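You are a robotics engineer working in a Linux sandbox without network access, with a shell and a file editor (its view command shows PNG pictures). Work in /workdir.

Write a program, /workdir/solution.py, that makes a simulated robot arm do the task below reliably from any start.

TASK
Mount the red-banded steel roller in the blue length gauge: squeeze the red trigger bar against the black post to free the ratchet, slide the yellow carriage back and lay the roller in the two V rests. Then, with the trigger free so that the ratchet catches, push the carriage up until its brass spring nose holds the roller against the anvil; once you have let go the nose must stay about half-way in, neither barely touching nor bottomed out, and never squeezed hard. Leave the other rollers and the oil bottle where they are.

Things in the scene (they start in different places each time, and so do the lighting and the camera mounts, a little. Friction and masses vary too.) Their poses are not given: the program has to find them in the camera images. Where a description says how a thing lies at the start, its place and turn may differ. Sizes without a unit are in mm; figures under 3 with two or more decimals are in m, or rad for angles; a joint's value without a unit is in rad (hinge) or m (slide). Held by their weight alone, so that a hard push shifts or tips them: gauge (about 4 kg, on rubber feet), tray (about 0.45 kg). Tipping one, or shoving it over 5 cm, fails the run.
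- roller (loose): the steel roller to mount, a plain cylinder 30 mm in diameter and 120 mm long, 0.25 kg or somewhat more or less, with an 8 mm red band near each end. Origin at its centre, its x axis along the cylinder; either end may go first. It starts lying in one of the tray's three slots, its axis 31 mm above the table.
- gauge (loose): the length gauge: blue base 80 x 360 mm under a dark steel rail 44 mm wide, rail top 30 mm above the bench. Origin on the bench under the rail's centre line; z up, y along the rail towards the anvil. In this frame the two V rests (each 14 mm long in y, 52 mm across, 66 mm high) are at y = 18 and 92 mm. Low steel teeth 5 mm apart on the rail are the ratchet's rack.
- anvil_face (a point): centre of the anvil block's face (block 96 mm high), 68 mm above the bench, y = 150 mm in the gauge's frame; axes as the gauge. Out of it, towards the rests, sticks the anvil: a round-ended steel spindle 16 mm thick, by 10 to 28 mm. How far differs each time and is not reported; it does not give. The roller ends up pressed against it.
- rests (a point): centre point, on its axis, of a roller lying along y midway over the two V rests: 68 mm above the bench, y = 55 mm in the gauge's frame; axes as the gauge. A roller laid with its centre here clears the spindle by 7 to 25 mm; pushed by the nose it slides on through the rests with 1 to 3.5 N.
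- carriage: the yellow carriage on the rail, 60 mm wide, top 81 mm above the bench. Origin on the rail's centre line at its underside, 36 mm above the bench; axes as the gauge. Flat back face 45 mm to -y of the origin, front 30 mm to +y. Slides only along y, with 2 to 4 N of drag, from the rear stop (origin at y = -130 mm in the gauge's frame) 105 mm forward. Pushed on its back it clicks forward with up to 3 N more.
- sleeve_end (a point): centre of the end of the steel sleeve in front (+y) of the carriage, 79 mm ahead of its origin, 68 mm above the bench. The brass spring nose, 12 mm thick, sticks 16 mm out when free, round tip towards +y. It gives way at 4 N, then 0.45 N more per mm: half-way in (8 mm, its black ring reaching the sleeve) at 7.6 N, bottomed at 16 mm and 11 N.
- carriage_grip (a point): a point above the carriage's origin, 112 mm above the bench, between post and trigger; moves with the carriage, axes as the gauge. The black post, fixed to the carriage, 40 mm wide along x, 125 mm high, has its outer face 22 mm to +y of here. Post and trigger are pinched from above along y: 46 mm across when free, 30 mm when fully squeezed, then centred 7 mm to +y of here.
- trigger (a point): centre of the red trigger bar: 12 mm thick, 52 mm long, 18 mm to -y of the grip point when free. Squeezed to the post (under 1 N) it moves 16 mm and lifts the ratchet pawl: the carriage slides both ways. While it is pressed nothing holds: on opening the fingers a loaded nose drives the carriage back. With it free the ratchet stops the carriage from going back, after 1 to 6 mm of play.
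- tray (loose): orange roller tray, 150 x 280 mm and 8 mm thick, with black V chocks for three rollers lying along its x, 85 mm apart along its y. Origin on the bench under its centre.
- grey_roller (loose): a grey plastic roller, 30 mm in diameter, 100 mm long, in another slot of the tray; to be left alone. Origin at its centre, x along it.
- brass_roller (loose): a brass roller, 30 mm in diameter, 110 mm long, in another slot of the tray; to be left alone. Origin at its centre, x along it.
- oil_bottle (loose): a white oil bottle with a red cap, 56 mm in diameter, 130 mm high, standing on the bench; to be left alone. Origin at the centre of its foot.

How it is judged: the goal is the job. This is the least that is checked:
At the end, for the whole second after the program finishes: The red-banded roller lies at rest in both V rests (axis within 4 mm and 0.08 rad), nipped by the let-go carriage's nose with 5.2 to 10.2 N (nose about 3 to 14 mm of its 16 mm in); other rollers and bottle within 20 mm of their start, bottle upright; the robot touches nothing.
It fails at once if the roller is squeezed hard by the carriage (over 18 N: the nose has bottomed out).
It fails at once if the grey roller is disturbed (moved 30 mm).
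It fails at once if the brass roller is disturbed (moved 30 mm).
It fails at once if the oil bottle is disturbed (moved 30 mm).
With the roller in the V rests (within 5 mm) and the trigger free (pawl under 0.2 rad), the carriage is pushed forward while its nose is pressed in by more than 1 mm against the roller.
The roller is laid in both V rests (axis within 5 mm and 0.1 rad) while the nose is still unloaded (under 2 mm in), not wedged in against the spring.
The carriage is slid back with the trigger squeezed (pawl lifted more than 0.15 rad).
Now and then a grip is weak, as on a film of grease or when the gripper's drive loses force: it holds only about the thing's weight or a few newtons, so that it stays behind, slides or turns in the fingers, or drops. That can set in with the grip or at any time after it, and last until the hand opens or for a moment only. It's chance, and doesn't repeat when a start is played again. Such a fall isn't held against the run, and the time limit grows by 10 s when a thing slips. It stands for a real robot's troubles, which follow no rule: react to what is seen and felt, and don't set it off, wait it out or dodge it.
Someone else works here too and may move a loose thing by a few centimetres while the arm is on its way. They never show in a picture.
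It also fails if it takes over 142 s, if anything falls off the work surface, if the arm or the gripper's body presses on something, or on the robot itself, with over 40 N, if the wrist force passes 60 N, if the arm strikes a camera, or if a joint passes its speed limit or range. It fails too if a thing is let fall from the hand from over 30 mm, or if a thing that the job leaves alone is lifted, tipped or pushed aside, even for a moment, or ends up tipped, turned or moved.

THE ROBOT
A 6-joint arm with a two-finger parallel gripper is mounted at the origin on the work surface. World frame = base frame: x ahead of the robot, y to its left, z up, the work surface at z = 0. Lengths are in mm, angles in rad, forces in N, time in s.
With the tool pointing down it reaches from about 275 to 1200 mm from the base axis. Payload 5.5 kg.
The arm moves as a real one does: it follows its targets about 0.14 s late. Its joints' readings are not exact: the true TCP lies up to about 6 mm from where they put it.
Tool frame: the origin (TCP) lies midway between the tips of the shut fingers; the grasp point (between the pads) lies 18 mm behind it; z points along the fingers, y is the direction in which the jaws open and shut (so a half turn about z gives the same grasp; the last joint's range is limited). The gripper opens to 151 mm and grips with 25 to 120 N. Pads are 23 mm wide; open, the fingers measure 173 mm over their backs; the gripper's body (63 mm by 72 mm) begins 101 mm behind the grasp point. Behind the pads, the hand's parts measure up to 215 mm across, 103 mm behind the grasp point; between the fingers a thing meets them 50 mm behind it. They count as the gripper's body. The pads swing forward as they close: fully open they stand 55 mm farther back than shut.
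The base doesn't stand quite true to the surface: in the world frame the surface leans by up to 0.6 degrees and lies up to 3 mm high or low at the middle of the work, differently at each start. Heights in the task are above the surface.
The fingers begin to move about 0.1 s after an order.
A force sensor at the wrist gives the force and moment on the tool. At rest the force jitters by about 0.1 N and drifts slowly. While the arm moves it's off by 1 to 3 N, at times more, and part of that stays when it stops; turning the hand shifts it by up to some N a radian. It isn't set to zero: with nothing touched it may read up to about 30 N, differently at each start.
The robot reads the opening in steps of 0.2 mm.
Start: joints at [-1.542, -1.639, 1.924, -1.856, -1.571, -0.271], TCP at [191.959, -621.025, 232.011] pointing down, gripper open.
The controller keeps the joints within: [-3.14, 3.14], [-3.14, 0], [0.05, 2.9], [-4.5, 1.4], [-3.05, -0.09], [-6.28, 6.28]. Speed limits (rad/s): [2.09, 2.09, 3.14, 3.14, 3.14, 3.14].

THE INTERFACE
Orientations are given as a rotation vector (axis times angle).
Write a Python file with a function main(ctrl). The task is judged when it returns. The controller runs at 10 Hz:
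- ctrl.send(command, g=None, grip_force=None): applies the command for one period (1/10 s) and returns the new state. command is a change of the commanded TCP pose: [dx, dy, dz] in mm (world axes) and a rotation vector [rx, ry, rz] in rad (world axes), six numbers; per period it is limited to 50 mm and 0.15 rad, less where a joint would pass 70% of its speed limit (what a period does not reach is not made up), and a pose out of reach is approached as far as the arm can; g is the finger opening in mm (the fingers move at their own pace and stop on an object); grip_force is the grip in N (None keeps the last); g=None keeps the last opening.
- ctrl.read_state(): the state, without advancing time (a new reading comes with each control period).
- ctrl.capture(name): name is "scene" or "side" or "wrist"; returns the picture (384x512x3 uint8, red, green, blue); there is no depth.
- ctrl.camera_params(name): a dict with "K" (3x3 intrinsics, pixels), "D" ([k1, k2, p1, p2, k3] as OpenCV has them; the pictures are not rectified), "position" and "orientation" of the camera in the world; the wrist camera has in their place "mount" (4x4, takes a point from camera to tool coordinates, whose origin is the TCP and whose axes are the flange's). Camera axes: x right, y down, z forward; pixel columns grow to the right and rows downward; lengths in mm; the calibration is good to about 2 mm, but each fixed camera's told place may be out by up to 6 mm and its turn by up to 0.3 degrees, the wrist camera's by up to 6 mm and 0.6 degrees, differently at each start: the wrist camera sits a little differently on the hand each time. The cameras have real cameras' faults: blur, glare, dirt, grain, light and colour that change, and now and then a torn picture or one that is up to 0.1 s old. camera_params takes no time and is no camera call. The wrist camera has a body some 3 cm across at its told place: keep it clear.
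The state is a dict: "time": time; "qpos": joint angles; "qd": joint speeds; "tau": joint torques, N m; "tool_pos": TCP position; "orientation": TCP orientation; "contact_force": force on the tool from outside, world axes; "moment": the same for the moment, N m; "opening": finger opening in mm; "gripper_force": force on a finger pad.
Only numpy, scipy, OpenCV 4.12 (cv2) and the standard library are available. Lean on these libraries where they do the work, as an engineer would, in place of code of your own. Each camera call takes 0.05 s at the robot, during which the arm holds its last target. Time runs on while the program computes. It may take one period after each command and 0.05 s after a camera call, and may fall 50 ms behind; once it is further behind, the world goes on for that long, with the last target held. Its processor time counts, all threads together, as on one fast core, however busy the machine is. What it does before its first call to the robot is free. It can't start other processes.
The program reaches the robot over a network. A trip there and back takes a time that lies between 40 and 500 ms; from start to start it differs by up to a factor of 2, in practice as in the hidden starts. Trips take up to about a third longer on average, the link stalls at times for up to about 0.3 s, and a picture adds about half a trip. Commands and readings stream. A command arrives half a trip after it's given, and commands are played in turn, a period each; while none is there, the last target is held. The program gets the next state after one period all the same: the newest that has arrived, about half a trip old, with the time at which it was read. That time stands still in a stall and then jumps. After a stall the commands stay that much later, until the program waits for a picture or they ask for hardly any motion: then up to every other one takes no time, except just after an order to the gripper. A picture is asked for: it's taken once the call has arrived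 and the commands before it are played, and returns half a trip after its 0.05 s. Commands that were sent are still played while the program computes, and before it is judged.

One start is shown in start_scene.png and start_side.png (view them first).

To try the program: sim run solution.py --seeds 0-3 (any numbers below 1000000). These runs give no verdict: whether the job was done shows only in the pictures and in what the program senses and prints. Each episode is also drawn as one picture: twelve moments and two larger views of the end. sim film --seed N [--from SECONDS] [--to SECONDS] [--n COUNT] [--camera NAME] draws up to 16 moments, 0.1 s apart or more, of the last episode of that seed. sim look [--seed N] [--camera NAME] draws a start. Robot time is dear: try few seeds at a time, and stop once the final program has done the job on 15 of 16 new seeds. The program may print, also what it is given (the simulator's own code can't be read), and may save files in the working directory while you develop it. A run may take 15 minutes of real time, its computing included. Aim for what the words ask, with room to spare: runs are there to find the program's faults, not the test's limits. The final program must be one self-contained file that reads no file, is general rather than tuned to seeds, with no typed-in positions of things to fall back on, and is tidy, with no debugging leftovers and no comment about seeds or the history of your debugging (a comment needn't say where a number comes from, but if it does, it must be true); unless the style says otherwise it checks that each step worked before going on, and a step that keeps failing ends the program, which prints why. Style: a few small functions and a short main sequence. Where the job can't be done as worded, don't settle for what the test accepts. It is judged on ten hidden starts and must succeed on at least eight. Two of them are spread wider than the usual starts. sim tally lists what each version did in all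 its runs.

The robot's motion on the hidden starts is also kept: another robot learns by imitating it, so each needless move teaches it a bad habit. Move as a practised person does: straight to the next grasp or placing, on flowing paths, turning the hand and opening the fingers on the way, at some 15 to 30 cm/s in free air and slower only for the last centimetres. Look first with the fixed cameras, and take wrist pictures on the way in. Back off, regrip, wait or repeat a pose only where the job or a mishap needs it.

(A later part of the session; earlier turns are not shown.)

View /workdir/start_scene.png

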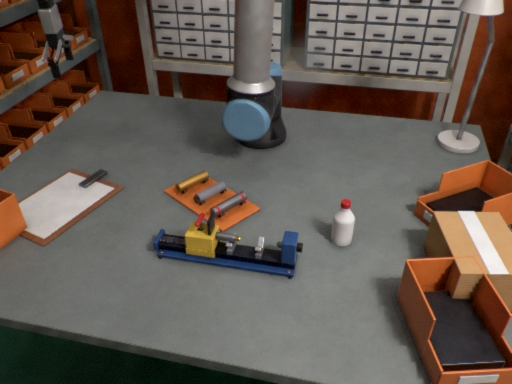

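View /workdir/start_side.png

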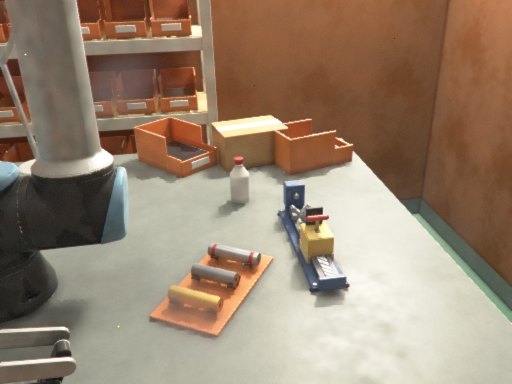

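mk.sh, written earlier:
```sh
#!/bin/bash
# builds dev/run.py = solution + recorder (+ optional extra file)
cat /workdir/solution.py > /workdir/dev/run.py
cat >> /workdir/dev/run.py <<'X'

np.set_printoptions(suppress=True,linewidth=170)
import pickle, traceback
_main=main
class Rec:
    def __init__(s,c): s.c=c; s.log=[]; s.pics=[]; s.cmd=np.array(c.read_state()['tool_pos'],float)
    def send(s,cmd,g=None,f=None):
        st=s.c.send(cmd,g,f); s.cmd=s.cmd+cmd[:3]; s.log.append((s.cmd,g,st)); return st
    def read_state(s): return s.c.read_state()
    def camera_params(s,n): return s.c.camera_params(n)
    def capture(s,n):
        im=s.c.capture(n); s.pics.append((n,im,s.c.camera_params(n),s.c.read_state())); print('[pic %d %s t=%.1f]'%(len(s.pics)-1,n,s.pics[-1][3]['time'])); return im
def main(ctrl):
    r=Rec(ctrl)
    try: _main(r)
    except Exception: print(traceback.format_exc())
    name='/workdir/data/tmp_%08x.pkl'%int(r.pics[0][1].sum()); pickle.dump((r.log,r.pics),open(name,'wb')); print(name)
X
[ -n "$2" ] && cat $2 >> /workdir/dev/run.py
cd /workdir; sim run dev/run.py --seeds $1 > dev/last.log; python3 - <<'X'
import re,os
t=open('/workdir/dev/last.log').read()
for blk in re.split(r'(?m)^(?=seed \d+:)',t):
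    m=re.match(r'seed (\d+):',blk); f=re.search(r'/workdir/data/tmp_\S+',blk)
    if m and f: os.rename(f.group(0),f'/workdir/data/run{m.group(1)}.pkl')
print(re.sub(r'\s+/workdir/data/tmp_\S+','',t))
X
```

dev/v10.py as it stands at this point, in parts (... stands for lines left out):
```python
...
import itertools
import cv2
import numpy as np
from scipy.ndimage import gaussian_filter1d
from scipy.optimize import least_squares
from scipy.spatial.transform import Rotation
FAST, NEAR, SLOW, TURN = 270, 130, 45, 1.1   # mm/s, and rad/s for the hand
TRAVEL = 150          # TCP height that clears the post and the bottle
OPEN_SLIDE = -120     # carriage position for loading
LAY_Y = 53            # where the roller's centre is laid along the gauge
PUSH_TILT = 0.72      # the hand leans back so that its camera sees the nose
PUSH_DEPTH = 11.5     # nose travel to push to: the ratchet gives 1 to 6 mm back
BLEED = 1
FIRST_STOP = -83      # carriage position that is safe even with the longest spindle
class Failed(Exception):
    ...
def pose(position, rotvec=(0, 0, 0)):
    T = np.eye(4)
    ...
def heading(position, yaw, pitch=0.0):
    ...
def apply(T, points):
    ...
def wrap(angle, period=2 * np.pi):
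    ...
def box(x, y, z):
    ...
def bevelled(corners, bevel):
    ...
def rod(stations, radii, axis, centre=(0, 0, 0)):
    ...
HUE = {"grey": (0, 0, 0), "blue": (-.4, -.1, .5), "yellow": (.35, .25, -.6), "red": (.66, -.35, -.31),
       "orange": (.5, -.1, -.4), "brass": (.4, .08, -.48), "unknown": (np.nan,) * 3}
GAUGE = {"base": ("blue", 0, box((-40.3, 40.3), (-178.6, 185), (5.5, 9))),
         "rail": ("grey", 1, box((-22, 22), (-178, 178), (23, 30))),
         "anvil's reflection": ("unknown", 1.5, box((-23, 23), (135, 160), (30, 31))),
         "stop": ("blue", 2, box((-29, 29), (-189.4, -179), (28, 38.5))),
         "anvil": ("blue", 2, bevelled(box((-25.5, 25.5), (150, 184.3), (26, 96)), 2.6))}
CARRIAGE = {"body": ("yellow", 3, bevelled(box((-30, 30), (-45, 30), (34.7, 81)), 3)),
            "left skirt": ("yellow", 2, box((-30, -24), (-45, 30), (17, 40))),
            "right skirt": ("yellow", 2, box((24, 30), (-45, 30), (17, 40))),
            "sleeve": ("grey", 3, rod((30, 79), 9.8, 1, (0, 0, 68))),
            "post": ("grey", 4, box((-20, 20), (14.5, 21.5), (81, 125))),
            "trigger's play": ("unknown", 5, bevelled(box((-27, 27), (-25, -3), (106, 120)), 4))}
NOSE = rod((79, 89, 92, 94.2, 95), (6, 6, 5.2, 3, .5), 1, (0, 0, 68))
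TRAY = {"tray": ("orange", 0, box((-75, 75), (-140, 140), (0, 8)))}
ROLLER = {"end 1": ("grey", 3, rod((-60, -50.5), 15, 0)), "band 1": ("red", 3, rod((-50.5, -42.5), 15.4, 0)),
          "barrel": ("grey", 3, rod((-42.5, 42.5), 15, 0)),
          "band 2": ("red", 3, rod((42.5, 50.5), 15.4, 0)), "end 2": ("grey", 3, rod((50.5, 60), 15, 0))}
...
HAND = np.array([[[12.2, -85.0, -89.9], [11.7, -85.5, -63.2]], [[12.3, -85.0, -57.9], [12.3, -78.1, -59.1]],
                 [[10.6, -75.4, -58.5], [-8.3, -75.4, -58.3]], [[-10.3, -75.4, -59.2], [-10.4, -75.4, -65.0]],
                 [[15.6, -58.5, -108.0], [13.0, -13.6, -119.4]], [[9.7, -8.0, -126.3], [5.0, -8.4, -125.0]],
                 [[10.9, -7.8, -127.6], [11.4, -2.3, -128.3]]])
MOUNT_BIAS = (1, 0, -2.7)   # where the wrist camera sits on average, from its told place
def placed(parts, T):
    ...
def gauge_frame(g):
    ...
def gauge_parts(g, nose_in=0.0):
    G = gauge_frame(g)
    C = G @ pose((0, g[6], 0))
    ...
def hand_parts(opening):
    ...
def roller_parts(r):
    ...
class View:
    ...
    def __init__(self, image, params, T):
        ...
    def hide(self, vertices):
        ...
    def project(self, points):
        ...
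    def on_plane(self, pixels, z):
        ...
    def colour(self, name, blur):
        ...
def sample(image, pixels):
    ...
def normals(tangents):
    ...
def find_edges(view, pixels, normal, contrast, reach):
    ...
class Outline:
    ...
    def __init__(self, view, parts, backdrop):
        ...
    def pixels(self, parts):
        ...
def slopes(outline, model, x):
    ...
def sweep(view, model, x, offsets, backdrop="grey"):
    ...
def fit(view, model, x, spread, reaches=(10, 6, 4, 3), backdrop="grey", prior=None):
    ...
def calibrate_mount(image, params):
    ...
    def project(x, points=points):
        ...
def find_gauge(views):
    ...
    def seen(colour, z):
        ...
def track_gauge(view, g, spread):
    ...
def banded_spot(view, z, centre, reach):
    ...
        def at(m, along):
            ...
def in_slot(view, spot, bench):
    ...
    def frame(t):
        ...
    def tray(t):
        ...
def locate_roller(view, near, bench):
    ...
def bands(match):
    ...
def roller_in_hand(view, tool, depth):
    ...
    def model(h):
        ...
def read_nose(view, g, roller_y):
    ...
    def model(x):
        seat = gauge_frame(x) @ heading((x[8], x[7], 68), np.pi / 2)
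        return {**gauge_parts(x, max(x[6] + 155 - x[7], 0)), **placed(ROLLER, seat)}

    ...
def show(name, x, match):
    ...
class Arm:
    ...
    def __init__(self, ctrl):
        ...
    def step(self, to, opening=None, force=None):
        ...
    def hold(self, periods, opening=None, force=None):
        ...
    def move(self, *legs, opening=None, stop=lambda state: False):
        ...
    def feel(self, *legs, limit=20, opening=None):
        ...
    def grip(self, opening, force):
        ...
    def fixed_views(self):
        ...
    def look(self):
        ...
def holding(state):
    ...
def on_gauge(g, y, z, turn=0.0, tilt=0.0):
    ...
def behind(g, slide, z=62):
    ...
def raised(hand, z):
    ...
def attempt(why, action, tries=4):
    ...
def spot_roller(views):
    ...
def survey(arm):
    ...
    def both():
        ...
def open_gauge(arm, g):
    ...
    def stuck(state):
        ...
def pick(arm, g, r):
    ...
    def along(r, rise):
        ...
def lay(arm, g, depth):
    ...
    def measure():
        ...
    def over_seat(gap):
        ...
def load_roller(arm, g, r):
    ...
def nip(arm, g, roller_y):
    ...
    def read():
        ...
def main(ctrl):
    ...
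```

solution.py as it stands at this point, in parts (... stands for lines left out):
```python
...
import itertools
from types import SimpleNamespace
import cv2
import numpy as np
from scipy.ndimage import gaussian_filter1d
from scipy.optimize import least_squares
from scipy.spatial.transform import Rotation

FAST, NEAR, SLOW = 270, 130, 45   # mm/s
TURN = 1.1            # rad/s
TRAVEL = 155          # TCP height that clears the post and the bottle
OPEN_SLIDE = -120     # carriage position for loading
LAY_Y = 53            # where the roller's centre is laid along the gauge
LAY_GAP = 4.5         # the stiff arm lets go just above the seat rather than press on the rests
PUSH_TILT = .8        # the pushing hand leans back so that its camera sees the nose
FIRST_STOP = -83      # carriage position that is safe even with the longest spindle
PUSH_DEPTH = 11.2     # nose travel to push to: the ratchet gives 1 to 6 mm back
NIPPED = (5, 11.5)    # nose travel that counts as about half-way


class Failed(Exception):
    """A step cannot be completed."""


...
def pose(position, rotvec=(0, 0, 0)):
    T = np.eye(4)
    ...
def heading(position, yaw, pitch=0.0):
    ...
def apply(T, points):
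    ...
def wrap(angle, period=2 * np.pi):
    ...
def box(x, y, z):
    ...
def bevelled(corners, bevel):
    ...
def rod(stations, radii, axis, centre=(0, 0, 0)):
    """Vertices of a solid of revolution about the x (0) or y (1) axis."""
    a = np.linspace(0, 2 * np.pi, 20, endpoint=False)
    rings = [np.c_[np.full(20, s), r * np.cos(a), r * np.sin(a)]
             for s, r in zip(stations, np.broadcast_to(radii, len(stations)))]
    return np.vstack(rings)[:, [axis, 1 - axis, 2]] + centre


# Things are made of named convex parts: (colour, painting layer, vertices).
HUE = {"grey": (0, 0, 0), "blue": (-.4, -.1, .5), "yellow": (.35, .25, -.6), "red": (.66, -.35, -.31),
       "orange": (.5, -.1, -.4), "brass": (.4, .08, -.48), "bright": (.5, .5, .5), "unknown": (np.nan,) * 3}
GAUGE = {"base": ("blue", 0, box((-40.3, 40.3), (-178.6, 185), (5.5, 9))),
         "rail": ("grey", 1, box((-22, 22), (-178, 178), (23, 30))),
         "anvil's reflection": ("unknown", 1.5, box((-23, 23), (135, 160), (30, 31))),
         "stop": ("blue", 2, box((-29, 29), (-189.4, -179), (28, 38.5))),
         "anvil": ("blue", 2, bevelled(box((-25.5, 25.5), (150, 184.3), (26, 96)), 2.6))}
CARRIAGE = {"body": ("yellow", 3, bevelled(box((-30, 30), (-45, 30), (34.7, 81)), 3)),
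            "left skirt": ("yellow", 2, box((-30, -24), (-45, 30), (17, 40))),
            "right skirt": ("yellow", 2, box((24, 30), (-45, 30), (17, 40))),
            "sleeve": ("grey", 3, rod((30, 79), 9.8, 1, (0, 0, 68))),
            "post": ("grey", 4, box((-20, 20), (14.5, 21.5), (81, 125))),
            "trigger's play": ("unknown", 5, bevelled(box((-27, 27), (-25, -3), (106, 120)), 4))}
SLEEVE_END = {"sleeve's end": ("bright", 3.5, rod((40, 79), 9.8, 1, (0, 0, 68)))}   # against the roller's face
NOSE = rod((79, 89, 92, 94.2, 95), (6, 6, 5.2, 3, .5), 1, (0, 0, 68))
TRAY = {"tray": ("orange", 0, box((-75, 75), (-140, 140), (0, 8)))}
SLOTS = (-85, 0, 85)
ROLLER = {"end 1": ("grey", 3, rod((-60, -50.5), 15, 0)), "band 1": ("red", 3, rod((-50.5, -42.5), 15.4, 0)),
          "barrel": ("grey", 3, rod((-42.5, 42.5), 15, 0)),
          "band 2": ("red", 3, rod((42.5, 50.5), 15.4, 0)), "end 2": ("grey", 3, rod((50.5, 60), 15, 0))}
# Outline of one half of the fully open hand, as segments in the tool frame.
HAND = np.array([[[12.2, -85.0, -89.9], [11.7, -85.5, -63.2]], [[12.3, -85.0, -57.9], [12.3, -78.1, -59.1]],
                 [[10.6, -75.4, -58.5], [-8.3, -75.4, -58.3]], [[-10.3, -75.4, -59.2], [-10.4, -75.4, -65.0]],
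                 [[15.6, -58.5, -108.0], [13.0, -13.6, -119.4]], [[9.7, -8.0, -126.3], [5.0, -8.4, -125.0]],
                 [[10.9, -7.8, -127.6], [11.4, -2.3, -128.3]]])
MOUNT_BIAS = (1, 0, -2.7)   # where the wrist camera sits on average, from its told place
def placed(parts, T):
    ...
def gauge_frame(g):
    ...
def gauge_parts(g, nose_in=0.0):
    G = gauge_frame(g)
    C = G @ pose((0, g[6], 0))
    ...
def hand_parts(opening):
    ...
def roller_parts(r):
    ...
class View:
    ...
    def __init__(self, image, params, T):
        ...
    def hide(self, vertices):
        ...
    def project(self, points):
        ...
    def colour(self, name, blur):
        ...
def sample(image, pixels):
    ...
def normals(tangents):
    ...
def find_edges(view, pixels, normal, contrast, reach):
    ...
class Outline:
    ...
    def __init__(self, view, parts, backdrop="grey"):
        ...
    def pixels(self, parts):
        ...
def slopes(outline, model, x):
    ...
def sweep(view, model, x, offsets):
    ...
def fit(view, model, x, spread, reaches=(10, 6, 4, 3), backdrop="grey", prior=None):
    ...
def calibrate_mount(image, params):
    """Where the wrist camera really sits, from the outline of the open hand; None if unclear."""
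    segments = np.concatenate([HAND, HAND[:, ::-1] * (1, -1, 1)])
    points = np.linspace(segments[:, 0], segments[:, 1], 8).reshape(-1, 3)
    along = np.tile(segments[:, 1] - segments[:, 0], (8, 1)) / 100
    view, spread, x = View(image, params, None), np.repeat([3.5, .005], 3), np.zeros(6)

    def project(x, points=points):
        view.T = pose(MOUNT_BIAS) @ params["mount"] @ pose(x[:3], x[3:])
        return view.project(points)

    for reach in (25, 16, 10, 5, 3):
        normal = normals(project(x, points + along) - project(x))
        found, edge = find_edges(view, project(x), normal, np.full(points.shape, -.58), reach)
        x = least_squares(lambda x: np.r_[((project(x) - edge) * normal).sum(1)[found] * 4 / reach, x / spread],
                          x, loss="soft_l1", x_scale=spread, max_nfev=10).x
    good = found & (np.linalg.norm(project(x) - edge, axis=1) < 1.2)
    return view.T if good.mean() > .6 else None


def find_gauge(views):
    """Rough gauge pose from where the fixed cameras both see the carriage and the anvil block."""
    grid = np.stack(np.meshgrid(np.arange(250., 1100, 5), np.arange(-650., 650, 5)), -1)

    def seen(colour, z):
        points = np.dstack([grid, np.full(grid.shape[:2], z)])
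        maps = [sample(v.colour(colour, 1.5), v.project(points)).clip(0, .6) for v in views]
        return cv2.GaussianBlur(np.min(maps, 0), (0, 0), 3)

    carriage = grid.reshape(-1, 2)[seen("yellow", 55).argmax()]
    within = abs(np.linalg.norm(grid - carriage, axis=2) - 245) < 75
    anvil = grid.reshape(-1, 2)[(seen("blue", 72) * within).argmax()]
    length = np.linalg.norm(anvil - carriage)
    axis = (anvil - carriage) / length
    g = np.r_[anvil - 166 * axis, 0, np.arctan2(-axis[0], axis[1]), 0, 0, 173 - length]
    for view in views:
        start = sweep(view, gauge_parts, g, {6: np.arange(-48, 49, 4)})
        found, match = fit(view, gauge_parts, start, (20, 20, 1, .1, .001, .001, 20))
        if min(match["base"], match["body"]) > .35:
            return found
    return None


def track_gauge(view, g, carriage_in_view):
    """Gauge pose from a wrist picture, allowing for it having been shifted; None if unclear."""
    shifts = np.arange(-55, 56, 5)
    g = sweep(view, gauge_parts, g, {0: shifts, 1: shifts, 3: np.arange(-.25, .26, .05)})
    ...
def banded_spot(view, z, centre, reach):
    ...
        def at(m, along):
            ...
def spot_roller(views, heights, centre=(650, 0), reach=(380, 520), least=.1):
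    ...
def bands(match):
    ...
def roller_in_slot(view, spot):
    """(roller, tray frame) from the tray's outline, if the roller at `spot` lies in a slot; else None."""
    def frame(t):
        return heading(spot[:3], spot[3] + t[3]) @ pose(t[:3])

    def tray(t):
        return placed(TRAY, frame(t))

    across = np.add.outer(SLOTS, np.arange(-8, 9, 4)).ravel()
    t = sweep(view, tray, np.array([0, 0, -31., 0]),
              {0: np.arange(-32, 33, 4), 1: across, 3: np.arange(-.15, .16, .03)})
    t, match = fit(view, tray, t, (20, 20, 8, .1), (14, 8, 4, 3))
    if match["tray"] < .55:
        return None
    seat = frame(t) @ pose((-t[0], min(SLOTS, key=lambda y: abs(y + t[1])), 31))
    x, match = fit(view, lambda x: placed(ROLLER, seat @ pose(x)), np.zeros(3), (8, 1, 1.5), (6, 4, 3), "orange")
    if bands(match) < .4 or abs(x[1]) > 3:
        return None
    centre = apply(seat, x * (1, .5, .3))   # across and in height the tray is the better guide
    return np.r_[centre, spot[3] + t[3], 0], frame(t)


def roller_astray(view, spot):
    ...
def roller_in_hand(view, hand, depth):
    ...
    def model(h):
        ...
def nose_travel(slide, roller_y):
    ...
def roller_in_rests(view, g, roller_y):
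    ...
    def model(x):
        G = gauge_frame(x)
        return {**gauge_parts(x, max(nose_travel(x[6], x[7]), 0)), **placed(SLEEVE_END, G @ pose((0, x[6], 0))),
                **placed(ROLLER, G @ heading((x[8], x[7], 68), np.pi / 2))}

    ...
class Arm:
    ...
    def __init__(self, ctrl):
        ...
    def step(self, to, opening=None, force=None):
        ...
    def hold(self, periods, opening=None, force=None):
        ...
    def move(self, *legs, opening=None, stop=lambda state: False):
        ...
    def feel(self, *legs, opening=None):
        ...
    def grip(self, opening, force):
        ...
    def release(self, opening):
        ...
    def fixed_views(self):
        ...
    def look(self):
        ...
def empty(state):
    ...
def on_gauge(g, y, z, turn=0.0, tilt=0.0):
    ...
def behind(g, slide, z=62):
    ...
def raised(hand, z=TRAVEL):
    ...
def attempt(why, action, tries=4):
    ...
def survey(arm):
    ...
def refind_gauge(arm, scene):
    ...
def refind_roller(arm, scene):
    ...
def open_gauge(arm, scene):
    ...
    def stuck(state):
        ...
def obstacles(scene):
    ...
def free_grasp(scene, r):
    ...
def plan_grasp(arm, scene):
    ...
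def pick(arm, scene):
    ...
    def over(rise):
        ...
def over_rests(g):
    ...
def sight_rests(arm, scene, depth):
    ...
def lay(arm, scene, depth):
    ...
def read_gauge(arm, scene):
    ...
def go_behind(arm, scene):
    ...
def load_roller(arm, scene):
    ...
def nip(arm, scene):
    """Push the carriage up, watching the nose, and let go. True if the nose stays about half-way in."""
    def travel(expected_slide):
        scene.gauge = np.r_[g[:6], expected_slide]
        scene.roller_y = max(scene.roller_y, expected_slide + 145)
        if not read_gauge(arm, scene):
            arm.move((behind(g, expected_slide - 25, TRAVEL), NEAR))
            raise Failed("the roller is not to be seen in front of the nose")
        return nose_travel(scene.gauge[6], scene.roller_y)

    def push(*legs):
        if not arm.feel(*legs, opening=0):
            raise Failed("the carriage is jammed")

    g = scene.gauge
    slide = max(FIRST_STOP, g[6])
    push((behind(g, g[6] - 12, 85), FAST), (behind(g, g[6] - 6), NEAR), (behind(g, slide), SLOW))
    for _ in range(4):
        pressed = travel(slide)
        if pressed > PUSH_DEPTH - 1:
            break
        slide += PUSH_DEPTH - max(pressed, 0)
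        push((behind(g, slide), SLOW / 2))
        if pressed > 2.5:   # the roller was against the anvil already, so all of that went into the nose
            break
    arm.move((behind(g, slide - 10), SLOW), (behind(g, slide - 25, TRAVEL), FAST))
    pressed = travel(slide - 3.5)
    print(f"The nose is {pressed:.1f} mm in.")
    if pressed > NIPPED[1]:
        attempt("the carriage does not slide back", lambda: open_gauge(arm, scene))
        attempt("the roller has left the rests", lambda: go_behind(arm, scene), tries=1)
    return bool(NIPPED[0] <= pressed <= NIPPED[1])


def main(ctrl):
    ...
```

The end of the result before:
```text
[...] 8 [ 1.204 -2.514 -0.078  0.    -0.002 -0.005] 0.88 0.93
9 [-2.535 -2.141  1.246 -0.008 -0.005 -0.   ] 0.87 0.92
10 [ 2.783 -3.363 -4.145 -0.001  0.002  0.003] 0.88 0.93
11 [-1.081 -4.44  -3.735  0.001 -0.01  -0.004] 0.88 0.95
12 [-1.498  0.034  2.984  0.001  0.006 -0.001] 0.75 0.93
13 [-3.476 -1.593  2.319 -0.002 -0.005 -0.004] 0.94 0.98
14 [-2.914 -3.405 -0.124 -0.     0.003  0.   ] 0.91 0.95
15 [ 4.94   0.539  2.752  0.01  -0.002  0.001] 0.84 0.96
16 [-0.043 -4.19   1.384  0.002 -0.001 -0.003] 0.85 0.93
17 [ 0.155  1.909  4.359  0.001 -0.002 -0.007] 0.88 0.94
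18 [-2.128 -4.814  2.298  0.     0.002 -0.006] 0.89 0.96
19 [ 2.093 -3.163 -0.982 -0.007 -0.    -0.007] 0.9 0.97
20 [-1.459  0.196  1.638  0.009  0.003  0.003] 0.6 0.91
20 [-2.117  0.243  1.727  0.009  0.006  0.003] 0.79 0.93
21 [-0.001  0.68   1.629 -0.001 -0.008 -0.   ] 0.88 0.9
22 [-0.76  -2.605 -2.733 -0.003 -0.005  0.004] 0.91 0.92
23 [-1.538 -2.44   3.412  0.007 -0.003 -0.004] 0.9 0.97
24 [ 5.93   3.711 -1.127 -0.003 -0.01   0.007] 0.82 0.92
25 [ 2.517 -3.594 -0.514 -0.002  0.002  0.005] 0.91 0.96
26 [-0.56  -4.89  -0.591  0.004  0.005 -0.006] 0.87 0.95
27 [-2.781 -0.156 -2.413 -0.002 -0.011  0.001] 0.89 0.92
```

```bash
cd /workdir; python3 - <<'E'
s=open('solution.py').read()
s=s.replace('"bright": (.5, .5, .5), ','')
a=s.index('SLEEVE_END = '); b=s.index('NOSE = rod('); s=s[:a]+s[b:]
s=s.replace('''        G = gauge_frame(x)
        return {**gauge_parts(x, max(nose_travel(x[6], x[7]), 0)), **placed(SLEEVE_END, G @ pose((0, x[6], 0))),
                **placed(ROLLER, G @ heading((x[8], x[7], 68), np.pi / 2))}''','''        seat = gauge_frame(x) @ heading((x[8], x[7], 68), np.pi / 2)
        return {**gauge_parts(x, max(nose_travel(x[6], x[7]), 0)), **placed(ROLLER, seat)}''')
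s=s.replace("good.mean() > .6","good.mean() > .5").replace("PUSH_TILT = .8 ","PUSH_TILT = .77").replace("PUSH_DEPTH = 11.2","PUSH_DEPTH = 11.7").replace("FIRST_STOP = -83","FIRST_STOP = -84").replace("NIPPED = (5, 11.5) ","NIPPED = (5, 12)   ")
s=s.replace('''        return None
    scene.gauge = g
    return h
''','''        return None
    shift, rail = g[:2] - scene.gauge[:2], gauge_frame(g)[:2, 1]
    if np.linalg.norm(shift) < 12:   # not moved: along the rail, the earlier view of its whole length is better
        g[:2] -= (shift @ rail) * rail
    scene.gauge = g
    return h
''')
s=s.replace('''    slide = max(FIRST_STOP, g[6])
''','''    slide = np.clip(FIRST_STOP, g[6] + 3.5, g[6] + 3 + FIRST_STOP - OPEN_SLIDE)
    target = max(PUSH_DEPTH, nose_travel(g[6], scene.roller_y) + 8)   # a second push must gain a tooth
''').replace("if pressed > PUSH_DEPTH - 1:","if pressed > target - 1:").replace("slide += PUSH_DEPTH - max","slide += target - max")
open('solution.py','w').write(s)
E
cat > dev/x_truth.py <<'E'
_m2=_main; _nip=nip; _sc=[]
def nip(arm,scene): _sc[:]=arm,scene; return _nip(arm,scene)
def _main(ctrl):
    _m2(ctrl); arm,sc=_sc; g=sc.gauge
    arm.move((on_gauge(g,g[6]+80,145),FAST),opening=80); print('TRUTH'); roller_in_rests(arm.look(),g,sc.roller_y)
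E
f() { cut -c1-150 | grep -v -e drawn -e printed -e find_gauge -e '\[pic' -e in_slot -e in_hand; }
dev/mk.sh 17,24,25,28,29,30 dev/x_truth.py | f; sim tally | tail -2
```

```text
seed 17: ran (35.14 s, 0.5 s of it while the program computed)
  peaks (forces smoothed over 0.04 s; joint_speed as a share of its limit): {'wrist_N': 14.0, 'joint_speed': 0.49}
    track_gauge [699.561, -23.267, 1.01, -0.047, 0.0, -0.0, -44.859] base:0.51 anvil:0.54 body:0.80 post:0.74
    track_gauge [702.303, -23.61, 1.01, -0.041, 0.0, -0.0, -120.0] base:0.76 anvil:0.96 body:0.00 post:0.00
    roller_in_rests d=-21.7 [702.185, -23.668, -0.361, -0.045, -0.001, -0.005, -121.611, 55.107, -0.448] base:0.50 anvil:0.22 body:0.79 post:0.52 band
    roller_in_rests d=-3.0 [701.038, -23.813, -1.732, -0.048, -0.001, -0.01, -82.165, 75.808, -0.686] base:0.56 anvil:0.00 body:0.78 post:0.63 band 1:
    roller_in_rests d=8.7 [701.047, -23.855, -0.761, -0.049, -0.001, -0.01, -71.217, 75.077, -0.537] base:0.55 anvil:0.00 body:0.83 post:0.57 band 1:0
    roller_in_rests d=6.6 [702.022, -23.817, -0.974, -0.049, -0.002, -0.007, -74.476, 73.965, -1.685] base:0.52 anvil:0.41 body:0.97 post:0.59 band 1:
    The nose is 6.6 mm in.
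    TRUTH
    roller_in_rests d=9.2 [701.657, -23.698, 1.519, -0.041, -0.001, -0.012, -73.34, 72.435, -1.594] base:0.60 anvil:0.52 body:0.73 post:0.88 band 1:0.
seed 24: ran (34.41 s, 0.53 s of it while the program computed)
  peaks (forces smoothed over 0.04 s; joint_speed as a share of its limit): {'wrist_N': 12.91, 'joint_speed': 0.49}; upsets: ['gauge was moved 35 mm a
    track_gauge [678.899, -50.934, 2.654, -0.002, 0.002, -0.001, -38.713] base:0.73 anvil:0.49 body:0.62 post:0.33
    track_gauge [677.484, -54.415, 2.654, -0.007, 0.002, -0.001, -120.0] base:0.99 anvil:1.00 body:0.00 post:0.00
    roller_in_rests d=-18.4 [676.51, -51.101, 1.645, -0.002, 0.003, -0.001, -120.05, 53.364, -0.299] base:0.27 anvil:0.25 body:0.89 post:0.38 band 1:0
    roller_in_rests d=0.6 [676.438, -51.037, 1.554, 0.004, 0.003, -0.0, -83.644, 70.766, 0.182] base:0.46 anvil:0.00 body:0.96 post:0.68 band 1:0.77 b
    roller_in_rests d=7.0 [676.441, -51.109, 1.04, 0.004, 0.003, 0.0, -73.628, 74.359, 0.42] base:0.49 anvil:0.00 body:0.96 post:0.61 band 1:0.77 band
    roller_in_rests d=8.7 [676.303, -51.742, 0.196, -0.0, 0.005, -0.001, -71.503, 74.825, 0.064] base:0.20 anvil:0.10 body:0.85 post:0.45 band 1:0.79 
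    The nose is 8.7 mm in.
    TRUTH
    roller_in_rests d=9.2 [678.928, -51.504, 3.061, -0.006, 0.009, -0.007, -69.099, 76.73, 0.403] base:0.68 anvil:0.49 body:0.76 post:0.50 band 1:0.93
seed 25: ran (32.55 s, 0.52 s of it while the program computed)
  peaks (forces smoothed over 0.04 s; joint_speed as a share of its limit): {'wrist_N': 13.3, 'joint_speed': 0.49}
    track_gauge [709.591, -43.632, 5.088, -0.045, 0.0, -0.0, -36.783] base:0.75 anvil:0.84 body:0.77 post:0.71
    track_gauge [708.032, -43.457, 5.086, -0.043, 0.0, 0.0, -120.0] base:0.76 anvil:0.93 body:0.00 post:0.00
    roller_in_rests d=-18.1 [708.423, -43.958, 2.761, -0.044, -0.0, -0.0, -121.848, 51.211, 0.558] base:0.69 anvil:0.43 body:0.91 post:0.76 band 1:0.9
    roller_in_rests d=-0.7 [708.36, -43.506, 0.24, -0.043, 0.0, -0.005, -83.852, 71.814, 0.05] base:0.69 anvil:0.00 body:0.87 post:0.86 band 1:0.90 ba
    roller_in_rests d=2.9 [708.262, -43.365, 0.548, -0.042, 0.003, -0.005, -72.657, 79.406, 0.272] base:0.66 anvil:0.00 body:0.86 post:0.75 band 1:0.9
    roller_in_rests d=9.5 [708.373, -43.845, 1.784, -0.045, -0.002, 0.001, -68.22, 77.317, -0.056] base:0.65 anvil:0.55 body:0.88 post:0.74 band 1:0.9
    The nose is 9.5 mm in.
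    TRUTH
    roller_in_rests d=8.3 [709.182, -43.493, 5.766, -0.047, -0.003, -0.0, -66.974, 79.722, -0.139] base:0.73 anvil:0.72 body:0.53 post:0.18 band 1:0.9
seed 28: ran (33.12 s, 0.53 s of it while the program computed)
  peaks (forces smoothed over 0.04 s; joint_speed as a share of its limit): {'wrist_N': 13.81, 'joint_speed': 0.52}
    track_gauge [678.693, 33.328, 10.187, -0.143, -0.0, -0.001, -33.09] base:0.62 anvil:0.96 body:0.94 post:0.87
    track_gauge [676.977, 34.512, 10.186, -0.145, -0.0, -0.001, -120.0] base:0.53 anvil:0.97 body:0.00 post:0.00
    roller_in_rests d=-16.8 [676.941, 33.529, 7.524, -0.146, 0.002, -0.002, -120.701, 51.101, 0.187] base:0.43 anvil:0.58 body:0.73 post:0.14 band 1:0
    roller_in_rests d=-1.0 [676.435, 34.251, 4.21, -0.147, 0.002, -0.004, -83.769, 72.255, -0.305] base:0.39 anvil:0.00 body:0.81 post:0.33 band 1:0.9
    roller_in_rests d=6.0 [676.5, 34.152, 4.659, -0.147, 0.001, -0.005, -72.938, 76.08, -0.457] base:0.39 anvil:0.00 body:0.86 post:0.11 band 1:0.84 b
    roller_in_rests d=7.2 [676.679, 34.151, 5.373, -0.151, 0.0, -0.002, -73.469, 74.284, 0.538] base:0.34 anvil:0.50 body:0.92 post:0.14 band 1:0.90 b
    The nose is 7.2 mm in.
    TRUTH
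    roller_in_rests d=9.1 [678.393, 33.788, 9.841, -0.148, -0.002, -0.005, -70.458, 75.486, 0.4] base:0.51 anvil:0.57 body:0.51 post:0.16 band 1:0.93 
seed 29: ran (32.12 s, 0.38 s of it while the program computed)
  peaks (forces smoothed over 0.04 s; joint_speed as a share of its limit): {'wrist_N': 22.07, 'joint_speed': 0.52}
    track_gauge [666.706, 96.207, 4.18, -0.073, -0.0, -0.002, -28.823] base:0.75 anvil:0.75 body:0.93 post:0.81
    track_gauge [665.294, 96.484, 4.182, -0.07, -0.0, -0.002, -120.001] base:0.86 anvil:1.00 body:0.00 post:0.00
    roller_in_rests d=-18.9 [664.453, 96.501, 2.798, -0.072, -0.001, -0.006, -120.81, 53.13, -0.391] base:0.54 anvil:0.45 body:0.97 post:0.68 band 1:0
    roller_in_rests d=3.5 [664.314, 96.455, 3.164, -0.072, -0.002, -0.01, -84.415, 67.117, 0.103] base:0.51 anvil:0.00 body:0.84 post:0.62 band 1:0.94
    roller_in_rests d=9.2 [664.653, 96.562, 1.999, -0.073, -0.002, -0.007, -78.384, 67.399, 0.407] base:0.46 anvil:0.43 body:0.95 post:0.71 band 1:0.9
    The nose is 9.2 mm in.
    TRUTH
    roller_in_rests d=8.6 [666.569, 96.435, 3.917, -0.074, -0.006, -0.012, -78.138, 68.224, -0.408] base:0.83 anvil:0.56 body:0.98 post:0.94 band 1:1.
seed 30: ran (31.58 s, 0.48 s of it while the program computed)
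  peaks (forces smoothed over 0.04 s; joint_speed as a share of its limit): {'wrist_N': 15.67, 'joint_speed': 0.48}
    track_gauge [682.397, -44.222, 5.653, 0.025, -0.001, -0.003, -49.998] base:0.81 anvil:0.72 body:0.88 post:0.71
    track_gauge [680.261, -42.815, 5.653, 0.028, -0.001, -0.003, -120.0] base:0.96 anvil:1.00 body:0.00 post:0.00
    roller_in_rests d=-20.0 [679.219, -44.148, 3.173, 0.021, -0.002, -0.009, -120.829, 54.125, -0.146] base:0.82 anvil:0.75 body:0.81 post:0.90 band 1
    roller_in_rests d=5.9 [679.104, -44.129, 2.762, 0.022, -0.002, -0.012, -84.496, 64.589, -0.149] base:0.81 anvil:0.00 body:0.84 post:0.88 band 1:0.
    roller_in_rests d=9.1 [679.333, -43.889, 1.902, 0.021, -0.004, -0.012, -81.596, 64.328, 0.074] base:0.82 anvil:0.80 body:0.95 post:0.91 band 1:0.9
    The nose is 9.1 mm in.
    TRUTH
    roller_in_rests d=9.1 [681.522, -43.596, 4.078, 0.025, -0.008, -0.015, -82.715, 63.18, -0.329] base:0.80 anvil:0.79 body:0.72 post:0.44 band 1:1.0
6 run

version 16, dev/run.py: 6 runs, on seeds 17,24-25,28-30; peak wrist force 22 N, highest fall 3 mm, largest shift of a thing to be left alone 3 mm
The program as it stands hasn't run.
```

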